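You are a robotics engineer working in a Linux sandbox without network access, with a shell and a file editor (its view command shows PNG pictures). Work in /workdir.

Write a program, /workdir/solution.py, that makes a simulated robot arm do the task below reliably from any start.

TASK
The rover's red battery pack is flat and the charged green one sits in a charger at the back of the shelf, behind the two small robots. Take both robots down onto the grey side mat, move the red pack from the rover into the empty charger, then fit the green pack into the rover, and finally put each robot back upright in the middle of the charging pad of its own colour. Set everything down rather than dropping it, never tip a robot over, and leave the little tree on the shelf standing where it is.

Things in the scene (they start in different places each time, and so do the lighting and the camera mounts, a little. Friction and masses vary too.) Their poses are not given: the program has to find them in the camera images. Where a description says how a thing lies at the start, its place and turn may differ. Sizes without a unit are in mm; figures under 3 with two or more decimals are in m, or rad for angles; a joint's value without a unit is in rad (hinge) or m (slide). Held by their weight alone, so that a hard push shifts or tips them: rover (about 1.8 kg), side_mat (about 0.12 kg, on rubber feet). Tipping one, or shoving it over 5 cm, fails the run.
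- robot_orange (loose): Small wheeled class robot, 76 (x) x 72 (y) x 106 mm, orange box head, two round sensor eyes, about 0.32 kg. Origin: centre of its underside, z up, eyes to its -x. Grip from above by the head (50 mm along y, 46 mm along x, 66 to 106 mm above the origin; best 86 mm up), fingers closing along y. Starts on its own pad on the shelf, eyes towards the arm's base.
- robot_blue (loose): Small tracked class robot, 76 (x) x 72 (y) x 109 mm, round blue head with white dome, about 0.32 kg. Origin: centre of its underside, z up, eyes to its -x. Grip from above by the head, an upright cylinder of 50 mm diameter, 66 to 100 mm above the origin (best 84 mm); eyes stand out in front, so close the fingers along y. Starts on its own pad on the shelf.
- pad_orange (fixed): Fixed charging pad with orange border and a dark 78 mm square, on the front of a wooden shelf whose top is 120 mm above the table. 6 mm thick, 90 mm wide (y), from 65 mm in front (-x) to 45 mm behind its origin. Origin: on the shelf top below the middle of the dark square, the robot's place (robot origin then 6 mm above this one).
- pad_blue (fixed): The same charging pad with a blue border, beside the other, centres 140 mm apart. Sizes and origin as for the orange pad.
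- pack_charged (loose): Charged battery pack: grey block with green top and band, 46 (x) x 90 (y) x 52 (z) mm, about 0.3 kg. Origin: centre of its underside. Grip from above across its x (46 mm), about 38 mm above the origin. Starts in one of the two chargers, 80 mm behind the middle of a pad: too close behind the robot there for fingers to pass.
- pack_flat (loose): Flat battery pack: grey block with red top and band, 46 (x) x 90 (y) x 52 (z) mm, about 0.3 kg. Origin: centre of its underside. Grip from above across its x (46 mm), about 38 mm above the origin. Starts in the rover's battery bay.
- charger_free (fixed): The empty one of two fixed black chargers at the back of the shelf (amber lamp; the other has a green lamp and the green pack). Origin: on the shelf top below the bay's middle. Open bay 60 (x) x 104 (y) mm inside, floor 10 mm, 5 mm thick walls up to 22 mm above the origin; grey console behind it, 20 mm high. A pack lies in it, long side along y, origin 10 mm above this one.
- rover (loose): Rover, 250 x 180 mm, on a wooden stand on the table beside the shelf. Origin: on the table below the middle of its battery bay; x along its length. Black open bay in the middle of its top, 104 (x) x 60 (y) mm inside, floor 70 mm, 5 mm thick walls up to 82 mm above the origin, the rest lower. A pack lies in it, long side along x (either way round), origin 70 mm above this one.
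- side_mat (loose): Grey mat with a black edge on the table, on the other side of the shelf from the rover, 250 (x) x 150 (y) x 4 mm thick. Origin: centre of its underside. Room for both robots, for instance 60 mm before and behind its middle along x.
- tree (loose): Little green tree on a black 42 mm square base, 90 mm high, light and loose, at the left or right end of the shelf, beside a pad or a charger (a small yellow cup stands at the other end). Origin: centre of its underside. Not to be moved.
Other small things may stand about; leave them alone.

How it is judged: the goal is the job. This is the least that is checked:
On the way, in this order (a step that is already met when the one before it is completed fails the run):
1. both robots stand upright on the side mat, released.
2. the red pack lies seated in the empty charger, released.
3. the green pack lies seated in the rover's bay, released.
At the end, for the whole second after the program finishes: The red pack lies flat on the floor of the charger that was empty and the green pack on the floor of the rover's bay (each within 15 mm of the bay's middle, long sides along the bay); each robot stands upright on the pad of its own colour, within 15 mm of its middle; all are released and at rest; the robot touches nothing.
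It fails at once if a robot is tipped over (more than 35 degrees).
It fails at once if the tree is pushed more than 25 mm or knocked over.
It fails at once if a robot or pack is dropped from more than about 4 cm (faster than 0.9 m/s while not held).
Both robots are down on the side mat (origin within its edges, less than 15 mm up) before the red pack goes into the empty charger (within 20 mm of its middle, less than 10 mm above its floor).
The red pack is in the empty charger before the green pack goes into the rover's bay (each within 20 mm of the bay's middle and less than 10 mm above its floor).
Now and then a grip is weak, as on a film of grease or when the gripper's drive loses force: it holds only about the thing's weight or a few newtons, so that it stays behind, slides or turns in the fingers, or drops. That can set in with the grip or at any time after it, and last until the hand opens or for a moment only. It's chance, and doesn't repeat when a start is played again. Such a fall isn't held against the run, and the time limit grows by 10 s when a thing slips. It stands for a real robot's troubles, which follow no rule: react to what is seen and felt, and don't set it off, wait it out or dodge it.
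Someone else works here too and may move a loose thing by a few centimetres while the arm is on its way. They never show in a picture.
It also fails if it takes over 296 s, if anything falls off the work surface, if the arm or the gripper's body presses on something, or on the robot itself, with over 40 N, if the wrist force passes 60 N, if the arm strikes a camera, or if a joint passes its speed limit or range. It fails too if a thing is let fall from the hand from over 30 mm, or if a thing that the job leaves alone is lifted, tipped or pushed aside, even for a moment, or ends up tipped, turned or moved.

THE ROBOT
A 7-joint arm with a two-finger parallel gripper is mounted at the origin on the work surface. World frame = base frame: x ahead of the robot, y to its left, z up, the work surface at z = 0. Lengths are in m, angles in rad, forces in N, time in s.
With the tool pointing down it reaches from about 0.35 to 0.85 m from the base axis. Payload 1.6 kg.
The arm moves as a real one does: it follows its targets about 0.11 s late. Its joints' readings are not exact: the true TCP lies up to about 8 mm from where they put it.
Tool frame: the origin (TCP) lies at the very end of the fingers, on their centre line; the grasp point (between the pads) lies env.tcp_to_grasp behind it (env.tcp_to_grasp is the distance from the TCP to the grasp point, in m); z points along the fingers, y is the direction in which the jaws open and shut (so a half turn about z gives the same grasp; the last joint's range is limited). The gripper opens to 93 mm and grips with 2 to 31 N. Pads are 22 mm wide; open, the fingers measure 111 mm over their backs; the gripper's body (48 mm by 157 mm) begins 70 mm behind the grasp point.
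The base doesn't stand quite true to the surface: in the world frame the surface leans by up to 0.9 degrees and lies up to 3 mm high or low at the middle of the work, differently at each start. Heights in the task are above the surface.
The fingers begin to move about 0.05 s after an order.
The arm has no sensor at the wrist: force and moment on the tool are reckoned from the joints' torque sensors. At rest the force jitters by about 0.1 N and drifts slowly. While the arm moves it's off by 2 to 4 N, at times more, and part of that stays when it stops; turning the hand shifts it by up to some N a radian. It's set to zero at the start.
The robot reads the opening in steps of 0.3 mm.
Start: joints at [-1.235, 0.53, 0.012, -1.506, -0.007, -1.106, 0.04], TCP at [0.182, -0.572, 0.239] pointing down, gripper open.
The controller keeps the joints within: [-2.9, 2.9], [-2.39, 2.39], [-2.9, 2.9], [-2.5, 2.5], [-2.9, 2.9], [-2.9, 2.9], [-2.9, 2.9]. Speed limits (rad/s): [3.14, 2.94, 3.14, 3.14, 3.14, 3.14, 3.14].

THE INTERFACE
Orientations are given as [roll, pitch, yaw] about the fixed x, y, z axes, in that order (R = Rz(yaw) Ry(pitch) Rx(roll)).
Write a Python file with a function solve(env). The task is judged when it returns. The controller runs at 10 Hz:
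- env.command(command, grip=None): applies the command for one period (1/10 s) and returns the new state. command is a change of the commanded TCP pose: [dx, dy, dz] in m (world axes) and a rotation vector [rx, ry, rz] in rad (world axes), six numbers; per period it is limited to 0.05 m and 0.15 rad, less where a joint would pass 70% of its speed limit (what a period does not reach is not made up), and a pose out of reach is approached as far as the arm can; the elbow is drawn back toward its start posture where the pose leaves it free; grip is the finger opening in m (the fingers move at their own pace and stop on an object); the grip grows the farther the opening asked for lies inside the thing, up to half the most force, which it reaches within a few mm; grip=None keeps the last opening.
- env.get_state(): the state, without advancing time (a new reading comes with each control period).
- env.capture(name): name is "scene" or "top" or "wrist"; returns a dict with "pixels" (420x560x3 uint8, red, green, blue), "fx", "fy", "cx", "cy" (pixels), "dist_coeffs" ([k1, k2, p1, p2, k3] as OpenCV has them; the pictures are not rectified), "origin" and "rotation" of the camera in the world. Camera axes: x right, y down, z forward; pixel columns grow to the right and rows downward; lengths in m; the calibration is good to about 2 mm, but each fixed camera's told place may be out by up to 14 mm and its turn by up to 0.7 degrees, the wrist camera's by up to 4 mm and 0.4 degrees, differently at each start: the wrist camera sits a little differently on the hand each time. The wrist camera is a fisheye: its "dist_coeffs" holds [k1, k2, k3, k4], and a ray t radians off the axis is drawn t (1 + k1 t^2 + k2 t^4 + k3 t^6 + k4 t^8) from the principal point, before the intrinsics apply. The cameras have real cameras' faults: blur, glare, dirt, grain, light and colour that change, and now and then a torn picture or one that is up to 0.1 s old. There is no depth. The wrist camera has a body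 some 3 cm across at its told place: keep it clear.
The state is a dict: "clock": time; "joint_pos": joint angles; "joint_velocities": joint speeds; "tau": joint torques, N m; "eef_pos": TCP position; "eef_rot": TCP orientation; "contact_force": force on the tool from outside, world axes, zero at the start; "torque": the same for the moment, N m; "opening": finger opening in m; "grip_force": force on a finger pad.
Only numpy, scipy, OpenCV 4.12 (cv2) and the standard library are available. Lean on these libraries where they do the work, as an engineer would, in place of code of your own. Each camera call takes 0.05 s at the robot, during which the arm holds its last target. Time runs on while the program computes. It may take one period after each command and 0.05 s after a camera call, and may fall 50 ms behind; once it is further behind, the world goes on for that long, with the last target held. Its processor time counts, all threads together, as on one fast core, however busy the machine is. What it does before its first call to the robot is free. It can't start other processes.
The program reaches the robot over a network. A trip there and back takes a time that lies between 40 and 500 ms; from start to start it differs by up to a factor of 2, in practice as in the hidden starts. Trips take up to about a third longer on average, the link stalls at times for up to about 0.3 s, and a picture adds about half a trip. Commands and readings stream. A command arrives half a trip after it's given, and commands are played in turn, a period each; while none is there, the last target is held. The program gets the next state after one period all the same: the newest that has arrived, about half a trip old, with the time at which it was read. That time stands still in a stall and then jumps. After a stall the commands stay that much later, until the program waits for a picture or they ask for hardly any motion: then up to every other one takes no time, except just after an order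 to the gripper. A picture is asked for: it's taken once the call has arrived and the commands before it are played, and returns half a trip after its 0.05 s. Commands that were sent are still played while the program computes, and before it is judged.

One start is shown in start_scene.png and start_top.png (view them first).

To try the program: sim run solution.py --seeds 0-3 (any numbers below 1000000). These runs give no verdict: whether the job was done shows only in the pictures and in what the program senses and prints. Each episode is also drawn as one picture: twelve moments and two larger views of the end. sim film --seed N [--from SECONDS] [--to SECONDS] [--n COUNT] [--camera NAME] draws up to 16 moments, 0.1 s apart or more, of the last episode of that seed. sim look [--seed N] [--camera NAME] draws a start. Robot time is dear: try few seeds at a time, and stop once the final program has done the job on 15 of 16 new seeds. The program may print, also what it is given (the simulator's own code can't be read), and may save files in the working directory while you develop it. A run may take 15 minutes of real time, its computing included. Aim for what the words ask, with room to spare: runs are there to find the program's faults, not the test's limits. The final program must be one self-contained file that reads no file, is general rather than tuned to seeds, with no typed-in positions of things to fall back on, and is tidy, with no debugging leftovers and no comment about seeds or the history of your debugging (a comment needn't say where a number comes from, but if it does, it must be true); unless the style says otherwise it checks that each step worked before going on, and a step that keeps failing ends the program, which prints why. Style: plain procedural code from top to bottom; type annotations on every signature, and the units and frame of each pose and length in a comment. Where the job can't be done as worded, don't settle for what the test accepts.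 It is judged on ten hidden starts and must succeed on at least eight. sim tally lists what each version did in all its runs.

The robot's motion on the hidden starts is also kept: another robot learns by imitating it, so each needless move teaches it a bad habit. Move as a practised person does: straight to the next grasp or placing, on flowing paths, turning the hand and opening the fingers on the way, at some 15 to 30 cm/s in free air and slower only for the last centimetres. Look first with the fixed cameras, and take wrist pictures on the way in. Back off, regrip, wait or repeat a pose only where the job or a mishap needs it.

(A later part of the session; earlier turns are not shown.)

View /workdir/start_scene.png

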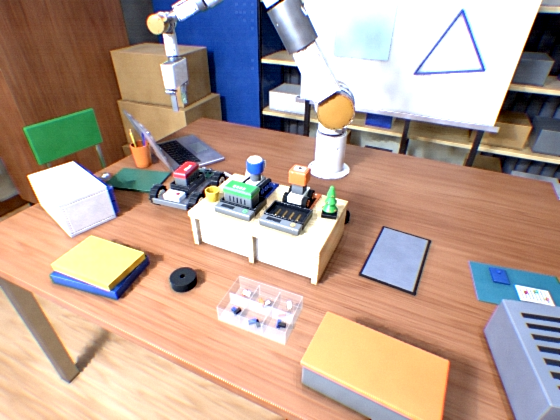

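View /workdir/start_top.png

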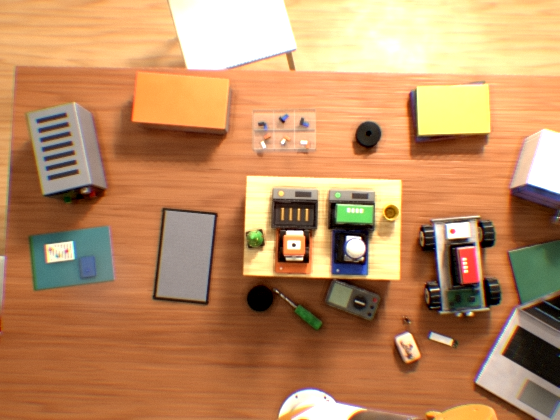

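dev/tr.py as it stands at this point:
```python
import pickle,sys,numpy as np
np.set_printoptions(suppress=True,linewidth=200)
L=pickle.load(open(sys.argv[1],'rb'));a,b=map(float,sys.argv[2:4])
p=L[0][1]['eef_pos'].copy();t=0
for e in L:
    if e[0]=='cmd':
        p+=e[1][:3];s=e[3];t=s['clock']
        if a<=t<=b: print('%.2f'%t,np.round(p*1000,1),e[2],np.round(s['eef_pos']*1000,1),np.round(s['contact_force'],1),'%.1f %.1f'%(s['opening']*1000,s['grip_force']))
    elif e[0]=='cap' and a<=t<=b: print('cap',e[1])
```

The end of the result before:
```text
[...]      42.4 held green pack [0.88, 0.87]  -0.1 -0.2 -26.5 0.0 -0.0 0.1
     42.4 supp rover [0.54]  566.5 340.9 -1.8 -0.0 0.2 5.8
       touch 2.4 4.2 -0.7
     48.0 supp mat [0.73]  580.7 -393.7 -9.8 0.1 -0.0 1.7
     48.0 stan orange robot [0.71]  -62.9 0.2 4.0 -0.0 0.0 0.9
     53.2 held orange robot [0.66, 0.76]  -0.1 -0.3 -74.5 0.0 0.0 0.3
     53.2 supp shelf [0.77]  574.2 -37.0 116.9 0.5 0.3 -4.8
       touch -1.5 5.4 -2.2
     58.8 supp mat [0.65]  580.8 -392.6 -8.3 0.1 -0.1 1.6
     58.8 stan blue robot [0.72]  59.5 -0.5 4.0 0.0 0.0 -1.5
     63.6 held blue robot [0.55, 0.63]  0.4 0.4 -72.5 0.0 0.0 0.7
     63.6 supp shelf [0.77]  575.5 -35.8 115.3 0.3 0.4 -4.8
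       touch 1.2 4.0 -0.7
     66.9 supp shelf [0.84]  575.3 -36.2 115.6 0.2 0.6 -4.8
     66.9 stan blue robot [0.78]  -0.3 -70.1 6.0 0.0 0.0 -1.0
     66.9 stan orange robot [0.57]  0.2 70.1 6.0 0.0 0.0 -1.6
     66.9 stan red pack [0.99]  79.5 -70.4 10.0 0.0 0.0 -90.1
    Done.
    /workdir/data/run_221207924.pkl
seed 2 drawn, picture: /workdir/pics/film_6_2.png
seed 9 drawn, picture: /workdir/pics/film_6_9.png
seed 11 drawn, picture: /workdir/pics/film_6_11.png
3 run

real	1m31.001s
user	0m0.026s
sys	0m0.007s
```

```bash
cd /workdir/dev; python3 tr.py ../data/run_221220965.pkl 6.4 9.4; echo; python3 tr.py ../data/run_221224874.pkl 7.3 10; cd ..; sim film --seed 9 --from 6.8 --to 9 --n 12 --camera wrist; sim tally
```

```text
6.48 [558.6 -58.9 198. ] None [561.  -57.2 243.3] [-0.3  1.4  0.7] 79.9 0.0
6.55 [558.6 -58.9 197.5] None [559.5 -58.5 233.5] [-1.6  3.2 -1.4] 79.9 0.0
6.65 [558.6 -58.9 197.5] 0.03 [558.  -59.2 218.3] [-1.1  2.7 -0.4] 79.9 0.0
6.78 [558.6 -58.9 197.5] 0.03 [558.1 -59.3 205.5] [-1.7  2.5 -0.6] 79.9 0.0
6.88 [558.6 -58.9 197.5] 0.03 [558.6 -59.2 201.2] [-2.   1.3 -0.2] 79.9 0.0
6.97 [558.6 -58.9 197.5] 0.03 [558.6 -59.2 199. ] [-1.7  1.7  0. ] 79.9 0.0
7.06 [558.6 -58.9 197.5] 0.03 [558.3 -59.2 198.4] [-2.8  1.8 -0.1] 71.7 0.0
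7.17 [558.6 -58.9 197.5] 0.03 [558.1 -58.9 198.3] [-0.7  1.9 -2.8] 50.0 15.5
7.28 [558.6 -58.9 199.2] None [558.2 -59.  198.3] [-2.   3.3 -1.3] 50.0 15.5
7.34 [558.6 -58.9 207.2] None [558.3 -59.1 198.3] [-1.8  2.7 -0.4] 50.0 13.4
7.48 [558.6 -58.9 223.2] None [558.5 -59.1 198.2] [-2.4  2.7 -0.8] 50.0 9.7
7.58 [558.6 -58.9 247. ] None [558.6 -59.1 198.2] [-2.2  2.9 -0.3] 50.0 9.6
7.65 [558.7 -59.9 273.1] None [558.6 -59.1 198.3] [-1.4  2.6 -2.2] 50.0 9.6
7.78 [559.7 -65.1 292.3] None [558.  -59.2 201.3] [-2.7  2.2 -2.8] 50.0 9.6
7.88 [562.2 -78.6 301.4] None [557.7 -59.2 211.1] [-2.1  3.5 -3.8] 50.0 9.6
7.98 [ 566.2 -100.7  303. ] None [558.1 -59.2 231.5] [-2.3  2.1 -3.4] 43.9 0.0
8.05 [ 571.3 -128.2  303.1] None [558.6 -59.5 248. ] [-0.6  1.5 -2.4] 33.2 0.0
8.12 [ 571.3 -128.2  303.1] 0.08 [559.5 -59.8 267.7] [-2.   2.5 -1.7] 30.8 0.0
8.26 [ 571.3 -128.2  303.1] 0.08 [561.9 -66.3 295.2] [-1.6  3.  -1.5] 29.9 0.0
8.36 [ 571.  -126.8  302.3] 0.08 [564.4 -80.3 304.5] [-1.7  4.3 -1. ] 29.9 0.0
8.47 [ 569.8 -119.9  298.3] 0.08 [ 568.6 -107.1  306.3] [-2.8  3.3 -1.1] 29.9 0.0
8.57 [ 567.3 -106.2  290.5] 0.08 [ 571.6 -126.2  304.7] [-1.3  3.5 -1.9] 40.3 0.0
8.67 [563.8 -87.4 279.8] 0.08 [ 571.2 -129.5  302.8] [-1.4  3.4 -1.6] 67.4 0.0
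8.78 [560.8 -71.3 270.6] 0.08 [ 571.4 -127.7  303.5] [ 0.2  1.9 -1.1] 78.7 0.0
8.88 [559.1 -62.1 265.3] 0.08 [ 571.3 -124.6  302.5] [-0.2  1.7 -1.3] 79.9 0.0
8.97 [558.6 -59.1 263.6] 0.08 [ 569.6 -116.   297.1] [ 0.9  1.  -1.6] 79.9 0.0
9.07 [558.6 -58.9 263.5] 0.08 [ 566.8 -102.2  288.9] [-2.   2.4  0.5] 79.9 0.0
9.16 [558.6 -58.9 263.5] None [563.3 -85.5 279.5] [-0.9  2.6 -0.5] 79.9 0.0
9.26 [558.6 -58.9 263.5] None [560.2 -69.8 271.1] [-1.4  2.7 -1.6] 79.9 0.0
cap wrist

7.38 [552.9 -75.5 194.5] 0.03 [553.8 -74.9 224.1] [1.6 1.9 2.9] 79.9 0.0
7.48 [552.9 -75.5 194.5] 0.03 [552.4 -75.3 210.1] [2.3 0.  1.2] 79.9 0.0
7.60 [552.9 -75.5 194.5] 0.03 [553.2 -75.6 203. ] [ 2.6 -0.9  0.8] 79.9 0.0
7.70 [552.9 -75.5 194.5] 0.03 [553.3 -75.7 198.7] [1.7 0.5 1.7] 79.9 0.0
7.79 [552.9 -75.5 194.5] 0.03 [553.  -75.7 195.9] [ 3.  -1.6  0.3] 79.9 0.0
7.89 [552.9 -75.5 194.5] 0.03 [552.7 -75.6 194.7] [2.2 1.  0.6] 75.0 0.0
7.96 [552.9 -75.5 194.5] 0.03 [552.3 -75.5 194.4] [2.1 0.6 1. ] 59.2 0.0
8.06 [552.9 -75.5 194.5] 0.03 [552.4 -75.4 194.5] [1.8 0.5 1. ] 50.0 15.5
8.15 [552.9 -75.5 196.2] None [552.5 -75.5 194.5] [1.7 0.2 1.5] 50.0 15.5
8.15 [552.9 -75.5 204.2] None [552.5 -75.5 194.5] [1.7 0.2 1.5] 50.0 15.5
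8.22 [552.9 -75.5 220.2] None [552.6 -75.5 194.5] [ 2.1 -0.2  1.3] 50.0 15.5
8.32 [553.  -75.6 243.9] None [552.8 -75.6 194.5] [ 2.  -0.8  1.6] 50.0 15.5
8.57 [553.1 -76.6 270. ] None [552.9 -75.6 194.5] [ 1.2 -0.6  1.5] 50.0 15.5
8.67 [553.8 -81.9 289.1] None [552.9 -75.6 194.6] [ 1.6 -0.7 -0.3] 50.0 15.5
8.77 [555.5 -95.6 298. ] None [552.8 -75.6 195.2] [ 1.2 -0.2 -1.2] 50.0 15.5
8.89 [ 558.3 -117.8  299.6] None [552.4 -75.5 197.3] [ 2.   0.3 -1.1] 50.0 15.5
8.99 [ 561.9 -145.6  299.7] None [551.9 -75.5 206.3] [ 1.7 -0.6 -2.2] 50.0 15.5
9.07 [ 565.5 -174.2  299.7] None [553.1 -75.6 217.2] [ 1.7  1.  -2.7] 50.0 15.5
9.17 [ 569.2 -202.8  299.7] None [552.6 -75.7 235.2] [ 2.   1.1 -0.6] 37.2 0.0
9.25 [ 569.2 -202.8  299.7] 0.08 [553.2 -75.8 255.8] [ 0.3  0.4 -0.8] 31.4 0.0
9.31 [ 569.2 -202.8  299.7] 0.08 [554.2 -76.7 270.7] [1.7 1.6 1.4] 30.5 0.0
9.41 [ 569.  -201.3  299.2] 0.08 [555.8 -82.1 290.9] [1.4 1.4 2.3] 30.2 0.0
9.59 [ 568.  -193.7  296.9] 0.08 [ 559.5 -113.1  303.5] [1.2 2.2 2.3] 29.9 0.0
9.69 [ 566.1 -178.6  292.2] 0.08 [ 562.5 -139.7  303.3] [0.4 3.  0.5] 29.9 0.0
9.79 [ 563.2 -156.1  285.3] 0.08 [ 565.9 -168.5  302.7] [2.1 0.9 0.8] 29.9 0.0
9.89 [ 559.8 -129.4  277.1] 0.08 [ 569.4 -195.2  302. ] [ 0.  -0.8  1. ] 33.5 0.0
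9.93 [ 556.7 -105.2  269.6] 0.08 [ 569.9 -200.3  301.4] [ 2.9 -1.   1. ] 40.3 0.0
picture: /workdir/pics/part_0_9.png
version 1, dev/probe0.py: 1 runs, on seeds 0; peak wrist force 0 N, highest fall 0 mm, largest shift of a thing to be left alone 0 mm
version 2, dev/probe1.py: 1 runs, on seeds 0; peak wrist force 2 N, highest fall 0 mm, largest shift of a thing to be left alone 0 mm
version 3, dev/rec.py: 1 runs, on seeds 0; peak wrist force 31 N, highest fall 0 mm, largest shift of a thing to be left alone 0 mm
version 4, dev/rec.py: 3 runs, on seeds 2,9,11; peak wrist force 34 N, highest fall 0 mm, largest shift of a thing to be left alone 0 mm
The program as it stands hasn't run.
```

View /workdir/pics/part_0_9.png

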